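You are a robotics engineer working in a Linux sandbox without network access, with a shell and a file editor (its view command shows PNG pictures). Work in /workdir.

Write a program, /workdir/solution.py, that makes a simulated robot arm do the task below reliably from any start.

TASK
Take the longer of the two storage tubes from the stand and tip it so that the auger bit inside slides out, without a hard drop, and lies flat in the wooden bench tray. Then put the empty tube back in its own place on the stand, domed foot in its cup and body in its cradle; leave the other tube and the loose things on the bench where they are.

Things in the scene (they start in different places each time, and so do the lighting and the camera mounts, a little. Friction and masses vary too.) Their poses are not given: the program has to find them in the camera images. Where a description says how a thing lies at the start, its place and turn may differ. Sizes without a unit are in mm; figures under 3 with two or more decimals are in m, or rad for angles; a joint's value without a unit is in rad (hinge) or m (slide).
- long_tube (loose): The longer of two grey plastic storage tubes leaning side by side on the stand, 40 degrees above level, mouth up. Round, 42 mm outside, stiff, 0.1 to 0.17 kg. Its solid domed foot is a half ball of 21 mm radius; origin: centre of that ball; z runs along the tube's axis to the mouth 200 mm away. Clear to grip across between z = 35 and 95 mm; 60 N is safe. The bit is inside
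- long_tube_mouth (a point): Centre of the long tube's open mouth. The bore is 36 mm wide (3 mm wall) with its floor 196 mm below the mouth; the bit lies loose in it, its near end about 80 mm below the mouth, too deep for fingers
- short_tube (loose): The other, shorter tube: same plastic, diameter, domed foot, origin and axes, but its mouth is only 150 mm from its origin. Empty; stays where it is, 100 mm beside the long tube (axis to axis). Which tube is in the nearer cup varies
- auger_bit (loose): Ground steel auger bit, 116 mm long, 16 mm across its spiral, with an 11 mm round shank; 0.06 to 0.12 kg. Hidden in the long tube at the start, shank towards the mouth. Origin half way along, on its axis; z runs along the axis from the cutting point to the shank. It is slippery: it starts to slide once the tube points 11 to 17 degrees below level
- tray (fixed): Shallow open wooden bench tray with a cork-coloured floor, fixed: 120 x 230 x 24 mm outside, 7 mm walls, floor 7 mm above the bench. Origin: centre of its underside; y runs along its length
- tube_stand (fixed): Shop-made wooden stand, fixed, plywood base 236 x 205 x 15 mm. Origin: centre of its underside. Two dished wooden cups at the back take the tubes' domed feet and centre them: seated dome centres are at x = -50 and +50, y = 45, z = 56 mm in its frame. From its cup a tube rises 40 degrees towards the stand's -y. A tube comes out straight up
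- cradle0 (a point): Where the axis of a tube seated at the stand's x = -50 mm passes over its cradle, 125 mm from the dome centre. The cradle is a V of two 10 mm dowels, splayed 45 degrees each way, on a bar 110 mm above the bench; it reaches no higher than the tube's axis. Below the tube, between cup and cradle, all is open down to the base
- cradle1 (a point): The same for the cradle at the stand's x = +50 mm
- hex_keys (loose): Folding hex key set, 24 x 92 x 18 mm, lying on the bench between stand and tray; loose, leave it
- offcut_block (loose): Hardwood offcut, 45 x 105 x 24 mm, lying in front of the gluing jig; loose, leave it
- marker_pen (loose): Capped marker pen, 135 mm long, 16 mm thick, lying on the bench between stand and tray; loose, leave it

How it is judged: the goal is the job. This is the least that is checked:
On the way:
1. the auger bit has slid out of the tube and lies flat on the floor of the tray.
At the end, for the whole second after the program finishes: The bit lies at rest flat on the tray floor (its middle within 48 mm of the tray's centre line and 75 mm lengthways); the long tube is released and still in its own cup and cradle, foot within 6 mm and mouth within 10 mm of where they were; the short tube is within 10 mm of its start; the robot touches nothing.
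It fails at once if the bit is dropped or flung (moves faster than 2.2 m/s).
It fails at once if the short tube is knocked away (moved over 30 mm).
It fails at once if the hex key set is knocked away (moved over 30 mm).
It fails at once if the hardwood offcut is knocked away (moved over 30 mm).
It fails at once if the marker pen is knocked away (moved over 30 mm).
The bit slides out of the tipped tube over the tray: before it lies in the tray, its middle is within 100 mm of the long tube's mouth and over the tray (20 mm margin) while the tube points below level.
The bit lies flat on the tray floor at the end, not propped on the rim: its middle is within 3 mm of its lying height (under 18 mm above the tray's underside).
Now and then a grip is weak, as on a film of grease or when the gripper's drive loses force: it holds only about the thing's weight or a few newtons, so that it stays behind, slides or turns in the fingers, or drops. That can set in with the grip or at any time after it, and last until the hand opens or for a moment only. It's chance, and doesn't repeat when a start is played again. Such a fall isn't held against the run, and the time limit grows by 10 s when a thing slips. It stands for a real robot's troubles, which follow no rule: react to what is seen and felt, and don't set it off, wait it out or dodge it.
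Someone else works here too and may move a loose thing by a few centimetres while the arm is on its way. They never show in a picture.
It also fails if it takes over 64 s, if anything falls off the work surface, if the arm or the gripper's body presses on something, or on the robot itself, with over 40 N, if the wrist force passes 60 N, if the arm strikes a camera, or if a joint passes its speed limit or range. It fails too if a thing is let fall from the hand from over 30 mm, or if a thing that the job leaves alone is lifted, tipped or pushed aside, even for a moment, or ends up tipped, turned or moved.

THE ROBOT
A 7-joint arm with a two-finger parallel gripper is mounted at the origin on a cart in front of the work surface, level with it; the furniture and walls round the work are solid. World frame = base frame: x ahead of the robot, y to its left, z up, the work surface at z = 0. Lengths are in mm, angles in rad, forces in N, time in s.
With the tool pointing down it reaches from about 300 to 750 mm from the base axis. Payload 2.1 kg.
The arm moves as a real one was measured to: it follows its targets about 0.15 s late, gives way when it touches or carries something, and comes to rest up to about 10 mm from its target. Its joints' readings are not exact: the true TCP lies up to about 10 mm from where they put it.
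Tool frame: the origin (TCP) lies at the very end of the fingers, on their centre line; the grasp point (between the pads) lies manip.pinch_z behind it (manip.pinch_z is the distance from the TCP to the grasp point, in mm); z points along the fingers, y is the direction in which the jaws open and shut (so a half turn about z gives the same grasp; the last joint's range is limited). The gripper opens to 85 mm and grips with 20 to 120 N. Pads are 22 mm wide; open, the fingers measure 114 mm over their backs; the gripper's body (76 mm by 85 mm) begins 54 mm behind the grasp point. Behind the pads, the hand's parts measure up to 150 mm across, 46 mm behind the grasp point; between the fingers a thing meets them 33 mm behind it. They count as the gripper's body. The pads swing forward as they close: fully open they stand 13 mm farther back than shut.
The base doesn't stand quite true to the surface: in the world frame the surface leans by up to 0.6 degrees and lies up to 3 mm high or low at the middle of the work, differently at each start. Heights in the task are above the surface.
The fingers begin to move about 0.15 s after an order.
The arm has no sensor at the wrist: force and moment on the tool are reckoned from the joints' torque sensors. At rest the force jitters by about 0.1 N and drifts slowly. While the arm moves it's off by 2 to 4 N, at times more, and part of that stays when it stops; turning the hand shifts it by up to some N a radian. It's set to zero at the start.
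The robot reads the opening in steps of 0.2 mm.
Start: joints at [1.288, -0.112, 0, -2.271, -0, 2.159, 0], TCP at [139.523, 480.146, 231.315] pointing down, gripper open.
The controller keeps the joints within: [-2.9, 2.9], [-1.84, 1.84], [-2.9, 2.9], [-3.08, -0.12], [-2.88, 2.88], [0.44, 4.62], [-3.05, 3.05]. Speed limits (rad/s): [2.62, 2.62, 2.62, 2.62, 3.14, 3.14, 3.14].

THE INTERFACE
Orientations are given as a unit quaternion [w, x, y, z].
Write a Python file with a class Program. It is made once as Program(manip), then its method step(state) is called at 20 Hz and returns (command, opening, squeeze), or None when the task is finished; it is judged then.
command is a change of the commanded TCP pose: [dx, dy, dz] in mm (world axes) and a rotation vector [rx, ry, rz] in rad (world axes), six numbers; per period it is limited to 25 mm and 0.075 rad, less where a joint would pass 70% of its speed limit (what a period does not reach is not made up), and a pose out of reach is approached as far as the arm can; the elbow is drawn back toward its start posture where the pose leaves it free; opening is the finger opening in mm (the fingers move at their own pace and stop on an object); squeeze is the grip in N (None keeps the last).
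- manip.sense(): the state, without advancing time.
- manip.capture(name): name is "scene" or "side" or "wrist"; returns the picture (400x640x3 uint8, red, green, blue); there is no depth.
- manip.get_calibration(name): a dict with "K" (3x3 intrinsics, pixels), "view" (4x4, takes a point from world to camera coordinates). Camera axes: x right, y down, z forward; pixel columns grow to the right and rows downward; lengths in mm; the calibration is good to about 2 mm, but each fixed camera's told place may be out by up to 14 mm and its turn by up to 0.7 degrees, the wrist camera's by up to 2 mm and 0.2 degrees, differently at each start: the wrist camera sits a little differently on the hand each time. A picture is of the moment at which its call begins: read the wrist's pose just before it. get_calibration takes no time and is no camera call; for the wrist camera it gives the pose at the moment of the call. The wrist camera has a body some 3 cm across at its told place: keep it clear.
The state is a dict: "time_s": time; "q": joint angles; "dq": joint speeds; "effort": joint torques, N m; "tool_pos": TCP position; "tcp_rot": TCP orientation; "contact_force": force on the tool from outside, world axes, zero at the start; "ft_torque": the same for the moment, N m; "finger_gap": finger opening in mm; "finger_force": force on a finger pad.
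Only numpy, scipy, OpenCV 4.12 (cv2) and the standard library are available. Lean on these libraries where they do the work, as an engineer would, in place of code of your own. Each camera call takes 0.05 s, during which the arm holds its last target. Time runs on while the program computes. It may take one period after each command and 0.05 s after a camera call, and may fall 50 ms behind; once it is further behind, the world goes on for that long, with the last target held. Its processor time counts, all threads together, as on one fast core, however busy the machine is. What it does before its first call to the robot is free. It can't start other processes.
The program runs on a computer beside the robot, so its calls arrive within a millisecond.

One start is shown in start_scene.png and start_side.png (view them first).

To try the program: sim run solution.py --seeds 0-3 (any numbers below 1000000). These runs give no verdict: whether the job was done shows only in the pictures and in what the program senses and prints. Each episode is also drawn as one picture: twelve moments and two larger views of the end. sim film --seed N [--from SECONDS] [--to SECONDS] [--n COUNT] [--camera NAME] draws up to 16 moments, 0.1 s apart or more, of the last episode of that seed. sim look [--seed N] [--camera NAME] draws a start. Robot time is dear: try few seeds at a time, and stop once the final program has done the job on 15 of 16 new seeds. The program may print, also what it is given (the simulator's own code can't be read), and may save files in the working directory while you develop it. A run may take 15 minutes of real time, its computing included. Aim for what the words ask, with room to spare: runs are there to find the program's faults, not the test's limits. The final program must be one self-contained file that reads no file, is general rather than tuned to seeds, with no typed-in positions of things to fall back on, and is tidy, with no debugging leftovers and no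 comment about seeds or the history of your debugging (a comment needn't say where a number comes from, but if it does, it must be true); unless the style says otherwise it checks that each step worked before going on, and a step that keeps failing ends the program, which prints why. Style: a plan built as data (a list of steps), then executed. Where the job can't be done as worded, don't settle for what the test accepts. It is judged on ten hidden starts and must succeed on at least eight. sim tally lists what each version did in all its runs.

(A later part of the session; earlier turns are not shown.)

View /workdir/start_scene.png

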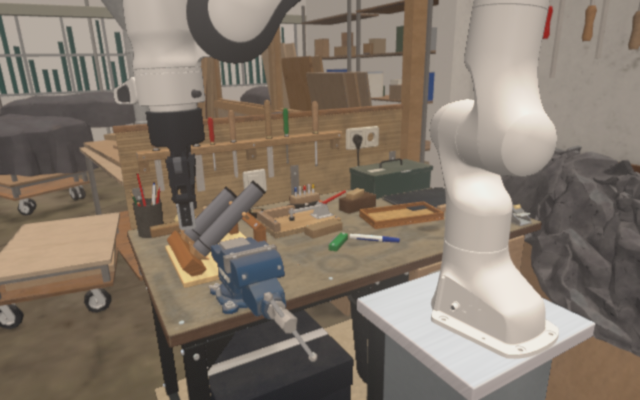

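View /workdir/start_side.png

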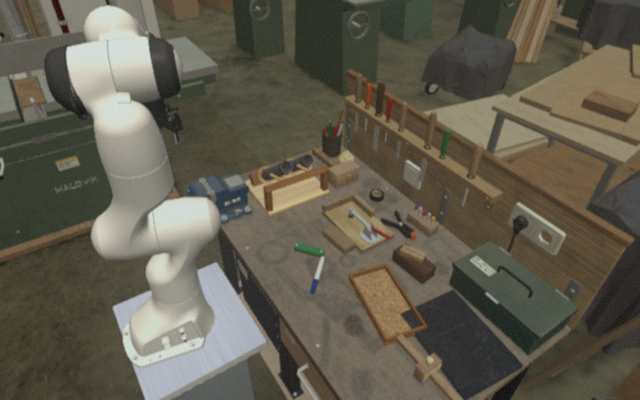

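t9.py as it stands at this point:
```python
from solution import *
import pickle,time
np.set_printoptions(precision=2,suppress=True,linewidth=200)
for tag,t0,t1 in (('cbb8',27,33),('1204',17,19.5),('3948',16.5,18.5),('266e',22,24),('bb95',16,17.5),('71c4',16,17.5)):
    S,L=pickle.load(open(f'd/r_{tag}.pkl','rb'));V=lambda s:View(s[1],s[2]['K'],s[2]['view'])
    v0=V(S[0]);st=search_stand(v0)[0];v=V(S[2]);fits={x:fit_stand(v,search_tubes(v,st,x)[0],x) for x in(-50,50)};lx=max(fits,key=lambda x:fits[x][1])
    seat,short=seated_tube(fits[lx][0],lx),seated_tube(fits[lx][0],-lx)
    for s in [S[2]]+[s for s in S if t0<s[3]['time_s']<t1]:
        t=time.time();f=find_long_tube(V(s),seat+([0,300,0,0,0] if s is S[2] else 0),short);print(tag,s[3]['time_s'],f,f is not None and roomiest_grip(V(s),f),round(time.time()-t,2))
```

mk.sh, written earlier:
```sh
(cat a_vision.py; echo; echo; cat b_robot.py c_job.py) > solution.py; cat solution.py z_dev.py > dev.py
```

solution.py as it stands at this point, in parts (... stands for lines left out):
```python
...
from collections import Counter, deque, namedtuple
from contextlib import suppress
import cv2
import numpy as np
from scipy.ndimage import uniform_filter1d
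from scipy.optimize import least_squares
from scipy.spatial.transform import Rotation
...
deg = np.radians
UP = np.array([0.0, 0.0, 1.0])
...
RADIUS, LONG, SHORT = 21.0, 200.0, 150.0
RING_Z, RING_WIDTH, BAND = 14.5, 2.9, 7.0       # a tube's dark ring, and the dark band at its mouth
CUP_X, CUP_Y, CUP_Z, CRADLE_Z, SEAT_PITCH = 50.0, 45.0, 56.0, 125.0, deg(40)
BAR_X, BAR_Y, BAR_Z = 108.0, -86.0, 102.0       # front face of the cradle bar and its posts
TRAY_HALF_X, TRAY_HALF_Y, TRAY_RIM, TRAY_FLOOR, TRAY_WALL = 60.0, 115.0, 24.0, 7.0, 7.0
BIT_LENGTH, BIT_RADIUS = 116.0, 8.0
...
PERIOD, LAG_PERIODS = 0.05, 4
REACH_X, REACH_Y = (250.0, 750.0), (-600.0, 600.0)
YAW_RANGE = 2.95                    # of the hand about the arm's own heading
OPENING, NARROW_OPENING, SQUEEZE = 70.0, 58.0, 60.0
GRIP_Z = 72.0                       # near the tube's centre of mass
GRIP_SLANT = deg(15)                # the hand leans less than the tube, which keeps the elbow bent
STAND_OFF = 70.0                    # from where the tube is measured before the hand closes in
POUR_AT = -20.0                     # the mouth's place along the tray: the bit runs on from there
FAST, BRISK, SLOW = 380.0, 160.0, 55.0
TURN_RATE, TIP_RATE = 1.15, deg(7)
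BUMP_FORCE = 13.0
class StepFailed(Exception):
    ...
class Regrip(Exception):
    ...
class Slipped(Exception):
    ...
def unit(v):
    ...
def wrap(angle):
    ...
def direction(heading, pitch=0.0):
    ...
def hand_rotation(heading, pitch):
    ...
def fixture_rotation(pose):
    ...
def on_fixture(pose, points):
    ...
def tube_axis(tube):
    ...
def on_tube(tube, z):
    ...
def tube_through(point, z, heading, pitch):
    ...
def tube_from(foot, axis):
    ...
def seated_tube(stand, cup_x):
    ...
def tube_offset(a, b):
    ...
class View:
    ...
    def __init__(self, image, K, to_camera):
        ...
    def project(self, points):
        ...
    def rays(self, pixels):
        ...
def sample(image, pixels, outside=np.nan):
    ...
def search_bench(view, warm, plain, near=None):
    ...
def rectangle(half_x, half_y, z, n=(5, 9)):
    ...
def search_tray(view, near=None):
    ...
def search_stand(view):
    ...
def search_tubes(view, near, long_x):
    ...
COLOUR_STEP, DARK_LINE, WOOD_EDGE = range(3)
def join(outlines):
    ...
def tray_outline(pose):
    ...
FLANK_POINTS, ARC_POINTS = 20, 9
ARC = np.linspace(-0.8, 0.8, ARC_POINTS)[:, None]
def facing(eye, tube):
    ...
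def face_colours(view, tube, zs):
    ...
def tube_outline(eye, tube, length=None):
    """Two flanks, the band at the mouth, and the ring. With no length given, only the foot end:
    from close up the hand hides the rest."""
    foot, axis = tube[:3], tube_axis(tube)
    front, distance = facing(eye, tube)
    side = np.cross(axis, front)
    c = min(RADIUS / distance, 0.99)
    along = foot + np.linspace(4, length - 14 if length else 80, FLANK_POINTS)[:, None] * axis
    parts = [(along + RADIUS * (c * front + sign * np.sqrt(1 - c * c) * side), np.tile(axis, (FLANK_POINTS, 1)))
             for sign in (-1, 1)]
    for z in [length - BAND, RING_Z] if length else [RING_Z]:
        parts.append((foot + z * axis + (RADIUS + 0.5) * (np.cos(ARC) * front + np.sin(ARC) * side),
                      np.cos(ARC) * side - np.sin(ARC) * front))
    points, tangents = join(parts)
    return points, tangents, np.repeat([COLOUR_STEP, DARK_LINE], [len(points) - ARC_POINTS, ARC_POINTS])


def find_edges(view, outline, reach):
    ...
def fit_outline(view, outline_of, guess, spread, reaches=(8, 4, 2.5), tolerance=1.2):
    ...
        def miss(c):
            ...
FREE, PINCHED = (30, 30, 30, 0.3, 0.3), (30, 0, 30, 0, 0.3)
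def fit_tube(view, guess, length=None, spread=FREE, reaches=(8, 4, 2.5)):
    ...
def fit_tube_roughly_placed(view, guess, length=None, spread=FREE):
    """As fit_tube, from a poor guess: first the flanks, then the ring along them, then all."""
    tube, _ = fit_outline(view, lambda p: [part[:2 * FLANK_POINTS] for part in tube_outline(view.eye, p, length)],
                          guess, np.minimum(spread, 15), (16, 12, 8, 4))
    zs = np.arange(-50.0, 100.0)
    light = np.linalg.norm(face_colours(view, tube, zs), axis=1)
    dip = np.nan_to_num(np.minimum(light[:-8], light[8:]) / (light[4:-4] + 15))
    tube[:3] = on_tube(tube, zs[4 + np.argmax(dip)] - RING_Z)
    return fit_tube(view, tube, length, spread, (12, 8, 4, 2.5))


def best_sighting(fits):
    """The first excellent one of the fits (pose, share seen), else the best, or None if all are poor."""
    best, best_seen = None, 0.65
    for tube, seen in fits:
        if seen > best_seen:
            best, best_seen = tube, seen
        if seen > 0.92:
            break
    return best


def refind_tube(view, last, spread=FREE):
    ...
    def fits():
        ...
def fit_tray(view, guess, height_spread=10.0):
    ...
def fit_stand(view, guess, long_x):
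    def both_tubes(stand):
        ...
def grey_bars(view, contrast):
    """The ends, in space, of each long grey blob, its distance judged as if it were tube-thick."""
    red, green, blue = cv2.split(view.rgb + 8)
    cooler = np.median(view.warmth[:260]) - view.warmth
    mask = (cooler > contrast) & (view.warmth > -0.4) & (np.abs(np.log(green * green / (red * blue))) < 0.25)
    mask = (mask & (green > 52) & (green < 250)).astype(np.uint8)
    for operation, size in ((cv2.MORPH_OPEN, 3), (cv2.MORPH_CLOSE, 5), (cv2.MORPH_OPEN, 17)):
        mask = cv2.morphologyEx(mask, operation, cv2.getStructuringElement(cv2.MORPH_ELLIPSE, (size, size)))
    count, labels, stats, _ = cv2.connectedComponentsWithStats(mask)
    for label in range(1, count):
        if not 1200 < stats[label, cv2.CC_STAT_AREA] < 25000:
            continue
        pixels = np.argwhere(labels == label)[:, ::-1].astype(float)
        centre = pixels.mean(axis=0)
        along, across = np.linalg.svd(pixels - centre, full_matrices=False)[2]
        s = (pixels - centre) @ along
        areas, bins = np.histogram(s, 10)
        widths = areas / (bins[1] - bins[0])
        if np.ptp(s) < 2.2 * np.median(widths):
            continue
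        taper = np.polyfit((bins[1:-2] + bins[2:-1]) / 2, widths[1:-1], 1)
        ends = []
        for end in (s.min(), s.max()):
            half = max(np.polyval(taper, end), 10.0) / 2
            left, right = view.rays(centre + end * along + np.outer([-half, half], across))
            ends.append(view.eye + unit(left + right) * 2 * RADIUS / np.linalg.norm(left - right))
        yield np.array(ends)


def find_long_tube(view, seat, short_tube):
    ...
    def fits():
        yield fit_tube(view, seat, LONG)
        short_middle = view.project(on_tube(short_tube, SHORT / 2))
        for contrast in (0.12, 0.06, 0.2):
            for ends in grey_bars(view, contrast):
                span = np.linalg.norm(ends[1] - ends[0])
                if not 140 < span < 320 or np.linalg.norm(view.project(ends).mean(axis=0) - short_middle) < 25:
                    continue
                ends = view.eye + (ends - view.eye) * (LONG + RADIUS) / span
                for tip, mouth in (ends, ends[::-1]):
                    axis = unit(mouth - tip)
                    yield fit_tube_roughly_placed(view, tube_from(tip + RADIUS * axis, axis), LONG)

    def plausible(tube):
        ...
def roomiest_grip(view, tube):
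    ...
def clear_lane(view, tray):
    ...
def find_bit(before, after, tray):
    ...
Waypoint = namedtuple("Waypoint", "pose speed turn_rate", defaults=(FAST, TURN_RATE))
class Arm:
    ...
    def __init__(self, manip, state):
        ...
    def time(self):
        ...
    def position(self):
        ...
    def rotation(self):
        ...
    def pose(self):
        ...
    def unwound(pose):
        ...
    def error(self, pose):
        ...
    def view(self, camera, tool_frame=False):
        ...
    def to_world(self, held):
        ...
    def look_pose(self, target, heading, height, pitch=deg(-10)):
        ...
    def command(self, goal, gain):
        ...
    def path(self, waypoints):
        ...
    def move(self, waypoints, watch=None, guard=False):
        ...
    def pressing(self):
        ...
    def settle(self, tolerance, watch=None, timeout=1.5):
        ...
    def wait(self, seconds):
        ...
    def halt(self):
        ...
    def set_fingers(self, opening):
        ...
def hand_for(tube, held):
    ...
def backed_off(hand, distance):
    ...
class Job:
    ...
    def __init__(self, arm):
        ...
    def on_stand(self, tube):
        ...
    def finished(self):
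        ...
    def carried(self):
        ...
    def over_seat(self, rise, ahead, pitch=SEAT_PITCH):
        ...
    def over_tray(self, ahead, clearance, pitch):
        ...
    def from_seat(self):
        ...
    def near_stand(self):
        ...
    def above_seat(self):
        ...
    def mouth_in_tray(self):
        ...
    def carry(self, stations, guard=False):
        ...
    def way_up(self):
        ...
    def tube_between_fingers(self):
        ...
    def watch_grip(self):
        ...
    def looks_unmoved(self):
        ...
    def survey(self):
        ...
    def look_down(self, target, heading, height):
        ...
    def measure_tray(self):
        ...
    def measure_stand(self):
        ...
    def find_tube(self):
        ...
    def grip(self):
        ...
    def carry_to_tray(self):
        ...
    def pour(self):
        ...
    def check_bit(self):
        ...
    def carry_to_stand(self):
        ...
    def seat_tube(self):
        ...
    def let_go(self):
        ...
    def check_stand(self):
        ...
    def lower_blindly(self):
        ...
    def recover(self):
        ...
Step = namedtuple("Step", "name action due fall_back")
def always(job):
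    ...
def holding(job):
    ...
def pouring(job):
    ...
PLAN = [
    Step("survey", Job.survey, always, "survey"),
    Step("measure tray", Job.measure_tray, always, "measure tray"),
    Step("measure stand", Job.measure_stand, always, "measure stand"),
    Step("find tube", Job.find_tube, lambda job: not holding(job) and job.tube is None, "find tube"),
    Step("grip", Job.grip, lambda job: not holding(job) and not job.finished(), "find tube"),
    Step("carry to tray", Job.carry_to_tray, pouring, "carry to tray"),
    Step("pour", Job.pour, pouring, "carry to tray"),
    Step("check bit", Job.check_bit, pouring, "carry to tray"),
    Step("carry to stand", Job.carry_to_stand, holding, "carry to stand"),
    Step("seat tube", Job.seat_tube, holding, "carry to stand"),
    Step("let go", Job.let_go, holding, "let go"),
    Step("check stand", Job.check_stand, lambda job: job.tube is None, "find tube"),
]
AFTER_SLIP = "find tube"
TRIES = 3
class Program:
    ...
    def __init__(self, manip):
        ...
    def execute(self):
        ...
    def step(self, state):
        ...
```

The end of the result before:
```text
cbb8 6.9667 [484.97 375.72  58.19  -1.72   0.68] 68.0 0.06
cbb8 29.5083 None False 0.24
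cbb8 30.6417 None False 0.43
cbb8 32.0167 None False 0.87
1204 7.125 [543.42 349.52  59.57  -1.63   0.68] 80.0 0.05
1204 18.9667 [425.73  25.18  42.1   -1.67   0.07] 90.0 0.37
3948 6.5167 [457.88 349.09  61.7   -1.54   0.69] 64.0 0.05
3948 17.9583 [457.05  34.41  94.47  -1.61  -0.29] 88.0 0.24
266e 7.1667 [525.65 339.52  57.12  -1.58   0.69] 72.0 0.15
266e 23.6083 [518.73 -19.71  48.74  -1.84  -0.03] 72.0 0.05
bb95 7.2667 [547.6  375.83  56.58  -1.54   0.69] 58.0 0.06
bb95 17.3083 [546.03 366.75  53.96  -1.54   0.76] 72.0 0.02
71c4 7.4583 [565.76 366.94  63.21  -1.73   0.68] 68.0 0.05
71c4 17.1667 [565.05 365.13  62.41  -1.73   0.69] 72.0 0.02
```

```bash
cd /workdir; cat > t10.py <<'E'
from solution import *
import pickle,time
np.set_printoptions(precision=2,suppress=True,linewidth=200)
cc=cv2.connectedComponentsWithStats
def hook(m):
    global M;M=m;return cc(m)
cv2.connectedComponentsWithStats=hook
o=[]
for tag,t,box in (('cbb8',30.64,(230,80)),('1204',18.97,(190,20)),('3948',17.96,(270,35))):
    S,L=pickle.load(open(f'd/r_{tag}.pkl','rb'));s=min(S,key=lambda s:abs(s[3]['time_s']-t));v=View(s[1],s[2]['K'],s[2]['view'])
    crop=lambda im:cv2.resize(im[box[1]:box[1]+210,box[0]+10:box[0]+120].astype(np.uint8),None,fx=3,fy=3,interpolation=cv2.INTER_CUBIC)
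    r=[crop(s[1][:,:,::-1]),crop(cv2.applyColorMap(np.clip((v.warmth-np.median(v.warmth[:260])+.35)*450,0,255).astype(np.uint8),cv2.COLORMAP_TURBO))]
    for c in (.12,.06,.2):
        E=list(grey_bars(v,c));im=s[1][:,:,::-1].copy();im[M>0,2]=255;im=crop(im)
        for ends in E:
            span=np.linalg.norm(ends[1]-ends[0])
            if abs(v.project(ends).mean(0)[0]-box[0]-65)<40 and v.project(ends).mean(0)[1]<270:
                print(tag,c,span.round(),ends.ravel());ends = view.eye+0 if 0 else v.eye + (ends - v.eye) * (LONG + RADIUS) / span
                for tip,m in(ends,ends[::-1]):
                    ax=unit(m-tip);f=fit_tube_roughly_placed(v,tube_from(tip+21*ax,ax),LONG);print('     ',f)
                    if f[0][3]<0:
                        for u in v.project(tube_outline(v.eye,f[0],LONG)[0]): cv2.circle(im,tuple(((u-[box[0]+10,box[1]])*3+1).round().astype(int)),1,(0,255,0),-1)
        r.append(im)
    o.append(np.hstack(r))
cv2.imwrite('d/o.png',np.vstack(o))
E
python3 t10.py
```

View /workdir/d/o.png

```text
cbb8 0.12 243.0 [468.77 176.15   5.8  420.09 -61.35  -2.22]
      (array([465.56, 153.24,   1.26,  -1.74,   0.14]), np.float64(0.675))
      (array([426.12, -51.06,  32.18,   1.38,  -0.09]), np.float64(0.0))
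cbb8 0.06 232.0 [472.77 172.44  29.85 439.02   0.3  182.24]
      (array([463.32, 120.29, 111.02,  -1.66,   1.24]), np.float64(0.0))
      (array([461.68,  98.01, 184.74,   1.65,  -1.43]), np.float64(0.0))
1204 0.12 277.0 [ 434.4    18.7   130.26  390.81 -189.72  -47.5 ]
      (array([433.21,  20.04, 121.93,  -1.73,  -0.56]), np.float64(0.0))
      (array([ 405.86, -179.55,   53.84,    1.48,   -0.13]), np.float64(0.0))
1204 0.06 209.0 [ 437.7    17.55  136.29  400.76 -173.97   62.02]
      (array([425.73,  25.18,  42.1 ,  -1.67,   0.07]), np.float64(0.925))
      (array([ 405.69, -179.62,   52.89,    1.48,   -0.12]), np.float64(0.0))
1204 0.2 234.0 [ 424.48   45.39   30.45  395.24 -181.72  -15.78]
      (array([423.31,  27.86,  21.65,  -1.65,   0.16]), np.float64(0.975))
      (array([ 405.71, -179.61,   53.06,    1.48,   -0.13]), np.float64(0.0))
3948 0.12 222.0 [ 458.66   54.52   34.97  451.17 -166.96   41.05]
      (array([457.04,  34.37,  94.47,  -1.61,  -0.29]), np.float64(0.75))
      (array([ 449.65, -168.47,   41.53,    1.54,    0.23]), np.float64(0.0))
3948 0.06 216.0 [ 457.01   50.92   54.87  450.72 -164.66   49.66]
      (array([457.05,  34.41,  94.47,  -1.61,  -0.29]), np.float64(0.775))
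      (array([ 449.66, -168.4 ,   41.55,    1.54,    0.23]), np.float64(0.0))
3948 0.2 229.0 [ 460.32   58.33   13.72  451.78 -170.14   29.44]
      (array([456.97,  34.3 ,  95.85,  -1.61,  -0.29]), np.float64(0.75))
      (array([ 449.65, -168.56,   41.51,    1.54,    0.23]), np.float64(0.0))
```

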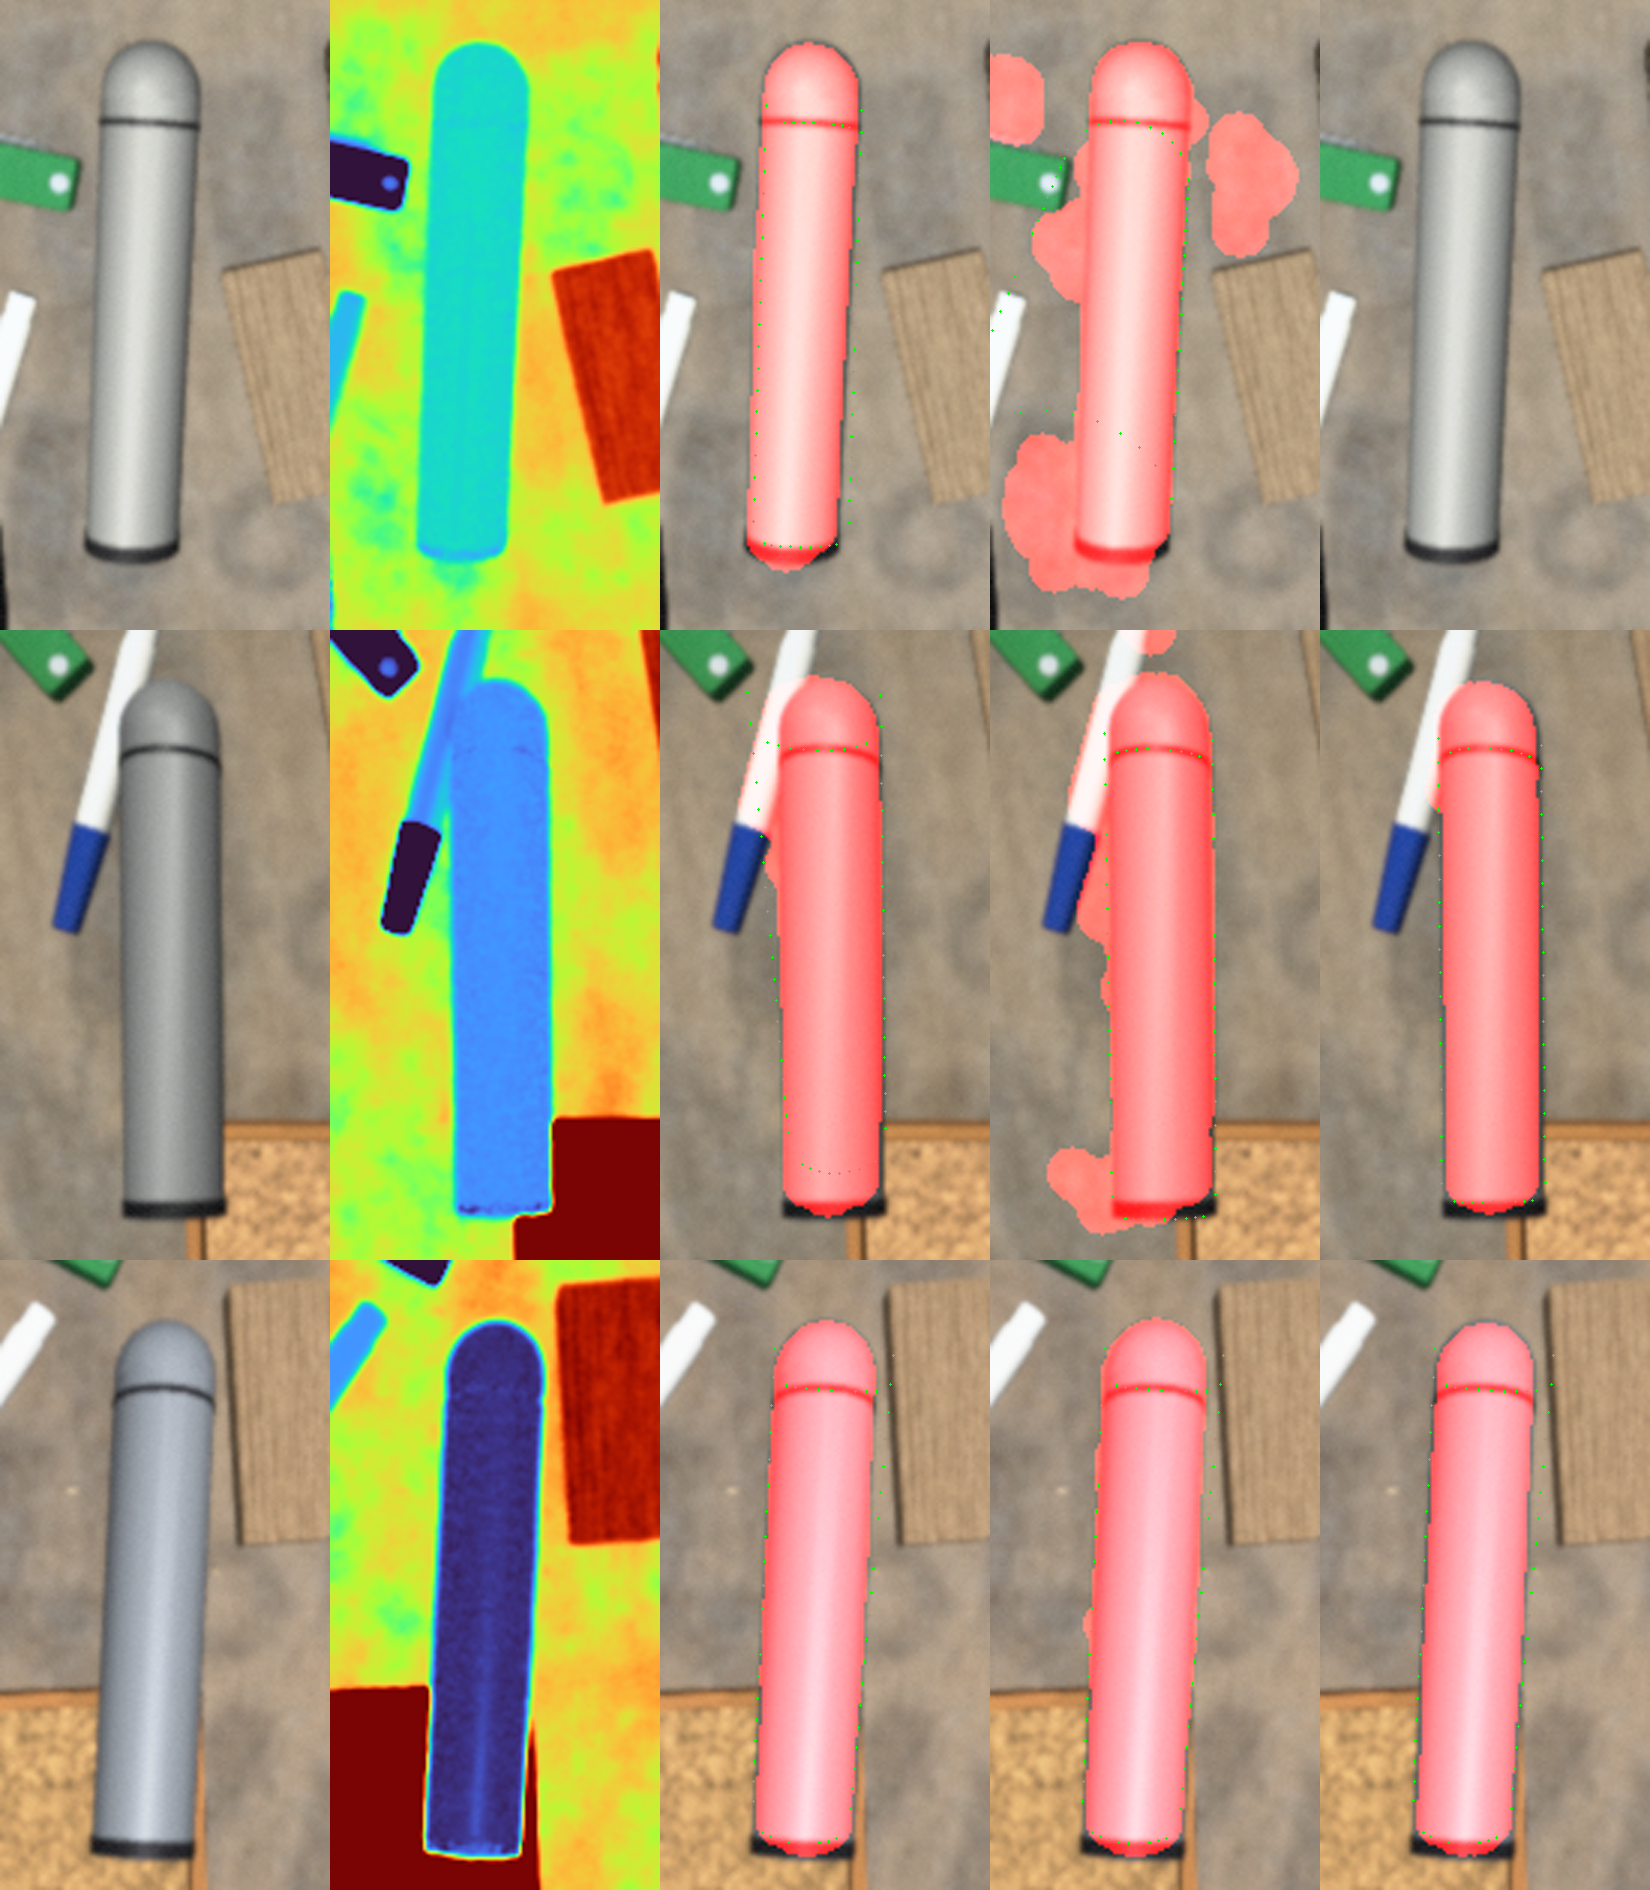

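```bash
cd /workdir; python3 - <<'E'
s=open('a_vision.py').read()
s=s.replace("np.tile(axis, (FLANK_POINTS, 1)))\n             for sign in (-1, 1)]","np.tile(sign * axis, (FLANK_POINTS, 1)))\n             for sign in (-1, 1)]")
s=s.replace("    return points, tangents, np.repeat([COLOUR_STEP, DARK_LINE], [len(points) - ARC_POINTS, ARC_POINTS])",
"""    kinds = np.full(len(points), COLOUR_STEP)
    kinds[-ARC_POINTS:] = DARK_LINE
    if length:
        kinds[:2 * FLANK_POINTS] = WOOD_EDGE
    return points, tangents, kinds""")
s=s.replace("top > 8","top > np.where(kinds == WOOD_EDGE, 4, 8)")
s=s.replace("guess, np.minimum(spread, 15), (16, 12, 8, 4))","guess, np.minimum(spread, 15), (6, 4, 2.5) if length else (16, 12, 8, 4))")
s=s.replace("return fit_tube(view, tube, length, spread, (12, 8, 4, 2.5))","return fit_tube(view, tube, length, spread, (8, 6, 4, 2.5))")
s=s.replace("(green < 250)","(green < 235)").replace("(0.12, 0.06, 0.2)","(0.2, 0.13, 0.08)").replace("seen > 0.92","seen > 0.94")
open('a_vision.py','w').write(s)
E
sh mk.sh; python3 t9.py; sed -i 's/sign \* axis, (FLANK/-sign * axis, (FLANK/' solution.py;  python3 t9.py
```

```text
cbb8 6.9667 [484.82 377.15  53.81  -1.72   0.65] 72.0 0.25
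cbb8 29.5083 [466.14 154.91  17.57  -1.77   0.03] 70.0 0.17
cbb8 30.6417 [465.38 154.81  14.14  -1.76   0.05] 70.0 0.11
cbb8 32.0167 None False 0.66
1204 7.125 [543.84 350.42  56.51  -1.63   0.66] 80.0 0.13
1204 18.9667 [423.5   28.85  24.05  -1.66   0.09] 90.0 0.05
3948 6.5167 [457.57 349.94  58.81  -1.55   0.67] 64.0 0.06
3948 17.9583 [458.62  36.73  29.69  -1.61   0.14] 86.0 0.21
266e 7.1667 [526.06 340.73  53.63  -1.57   0.67] 72.0 0.05
266e 23.6083 [518.9  -19.69  46.22  -1.84  -0.01] 72.0 0.04
bb95 7.2667 [547.8  376.49  54.66  -1.54   0.68] 58.0 0.42
bb95 17.3083 [545.97 367.37  51.66  -1.54   0.75] 72.0 0.02
71c4 7.4583 [566.13 367.5   61.35  -1.73   0.67] 70.0 0.05
71c4 17.1667 [565.22 365.7   60.38  -1.74   0.68] 74.0 0.02
cbb8 6.9667 None False 0.69
cbb8 29.5083 None False 0.49
cbb8 30.6417 None False 0.59
cbb8 32.0167 None False 0.67
1204 7.125 None False 0.53
1204 18.9667 None False 0.46
3948 6.5167 None False 0.59
3948 17.9583 None False 0.71
266e 7.1667 None False 0.94
266e 23.6083 None False 0.55
bb95 7.2667 None False 0.65
bb95 17.3083 None False 0.75
71c4 7.4583 None False 0.27
71c4 17.1667 None False 0.46
```

```bash
cd /workdir; sh mk.sh; cat > t11.py <<'E'
from solution import *
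import pickle,time
np.set_printoptions(precision=3,suppress=True,linewidth=200)
for tag in '71c4 bb95 1204 266e 5d35 cbb8 3948 5f3f c94c aa1c 1c61'.split():
    S,L=pickle.load(open(f'd/r_{tag}.pkl','rb'));V=lambda s:View(s[1],s[2]['K'],s[2]['view'])
    v0=V(S[0]);st=search_stand(v0)[0];v=V(S[2]);fits={x:fit_stand(v,search_tubes(v,st,x)[0],x) for x in(-50,50)};lx=max(fits,key=lambda x:fits[x][1])
    T=seated_tube(fits[lx][0],lx);pre=refind_tube(V(S[3]),T);seat=refind_tube(V(S[4]),pre);post,q=fit_tube(V(S[-1]),seat);p2=fit_tube(V(S[-1]),post)[0]
    print(tag,[round(f[1],2) for f in fits.values()],T-seat,pre-seat,post-seat,q,p2-post)
E
python3 t11.py
```

```text
71c4 [np.float64(0.66), np.float64(1.0)] [ 1.843 -2.659 -0.063  0.007  0.006] [ 0.486 -0.307  0.041 -0.     0.001] [ 0.136 -1.925 -0.535  0.003  0.021] 1.0 [-0.013 -0.019 -0.002  0.     0.001]
bb95 [np.float64(0.84), np.float64(1.0)] [ 3.007 -3.19  -0.681  0.003 -0.002] [ 0.769 -0.357 -0.111 -0.001  0.002] [ 0.481 -1.314 -0.501 -0.004  0.008] 1.0 [-0.003 -0.031 -0.014  0.     0.001]
1204 [np.float64(0.6), np.float64(1.0)] [ 3.036 -1.918 -0.799  0.002 -0.011] [ 0.876 -0.31  -0.001 -0.001  0.   ] [ 0.927 -2.666 -0.298 -0.012  0.013] 1.0 [-0.003 -0.052 -0.017 -0.     0.002]
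266e [np.float64(0.81), np.float64(1.0)] [ 2.127 -3.69  -0.066  0.007  0.006] [ 0.672 -0.725  0.048  0.003  0.02 ] [ 0.621 -1.403 -0.707  0.     0.016] 1.0 [ 0.002 -0.044 -0.043  0.     0.001]
5d35 [np.float64(0.78), np.float64(1.0)] [ 2.951 -1.598 -0.322  0.006 -0.002] [ 0.694 -0.575 -0.081  0.     0.005] [ 0.459 -0.946 -0.146 -0.     0.005] 0.975 [ 0.005  0.128  0.141  0.    -0.002]
cbb8 [np.float64(0.99), np.float64(0.64)] [ 3.33  -0.704  0.267 -0.004 -0.011] [ 1.058  0.085  0.149 -0.005 -0.007] [ 1.135 -3.124 -0.448 -0.015  0.028] 1.0 [-0.006  0.128  0.113  0.    -0.002]
3948 [np.float64(1.0), np.float64(0.84)] [ 2.411 -3.553 -0.512 -0.003 -0.002] [ 0.735 -0.26  -0.135 -0.003 -0.   ] [ 0.632 -1.831 -0.67   0.003  0.011] 1.0 [-0.016  0.165  0.049  0.001 -0.005]
5f3f [np.float64(0.59), np.float64(1.0)] [ 2.971 -3.089  0.489  0.004  0.01 ] [ 0.818 -0.877  0.083 -0.001  0.017] [ 0.199 -1.058 -0.001  0.003  0.018] 1.0 [-0.001 -0.018 -0.011 -0.     0.   ]
c94c [np.float64(1.0), np.float64(0.84)] [ 3.719 -2.994 -0.571 -0.003  0.003] [ 0.866 -0.688 -0.215 -0.     0.017] [ 0.669 -0.577  0.286 -0.001  0.002] 1.0 [-0.    -0.013 -0.003 -0.     0.   ]
aa1c [np.float64(1.0), np.float64(0.65)] [ 3.295 -1.917 -0.741 -0.004 -0.006] [ 0.852  0.124 -0.235 -0.004 -0.012] [ 0.798 -0.896  0.13  -0.002  0.003] 1.0 [ 0.003  0.023  0.012 -0.    -0.001]
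1c61 [np.float64(0.78), np.float64(1.0)] [ 1.945 -1.753 -0.252  0.003  0.001] [ 0.602 -0.375 -0.048 -0.002 -0.001] [ 0.157 -0.36   0.199  0.005  0.007] 1.0 [-0.003 -0.175 -0.127 -0.001  0.004]
```

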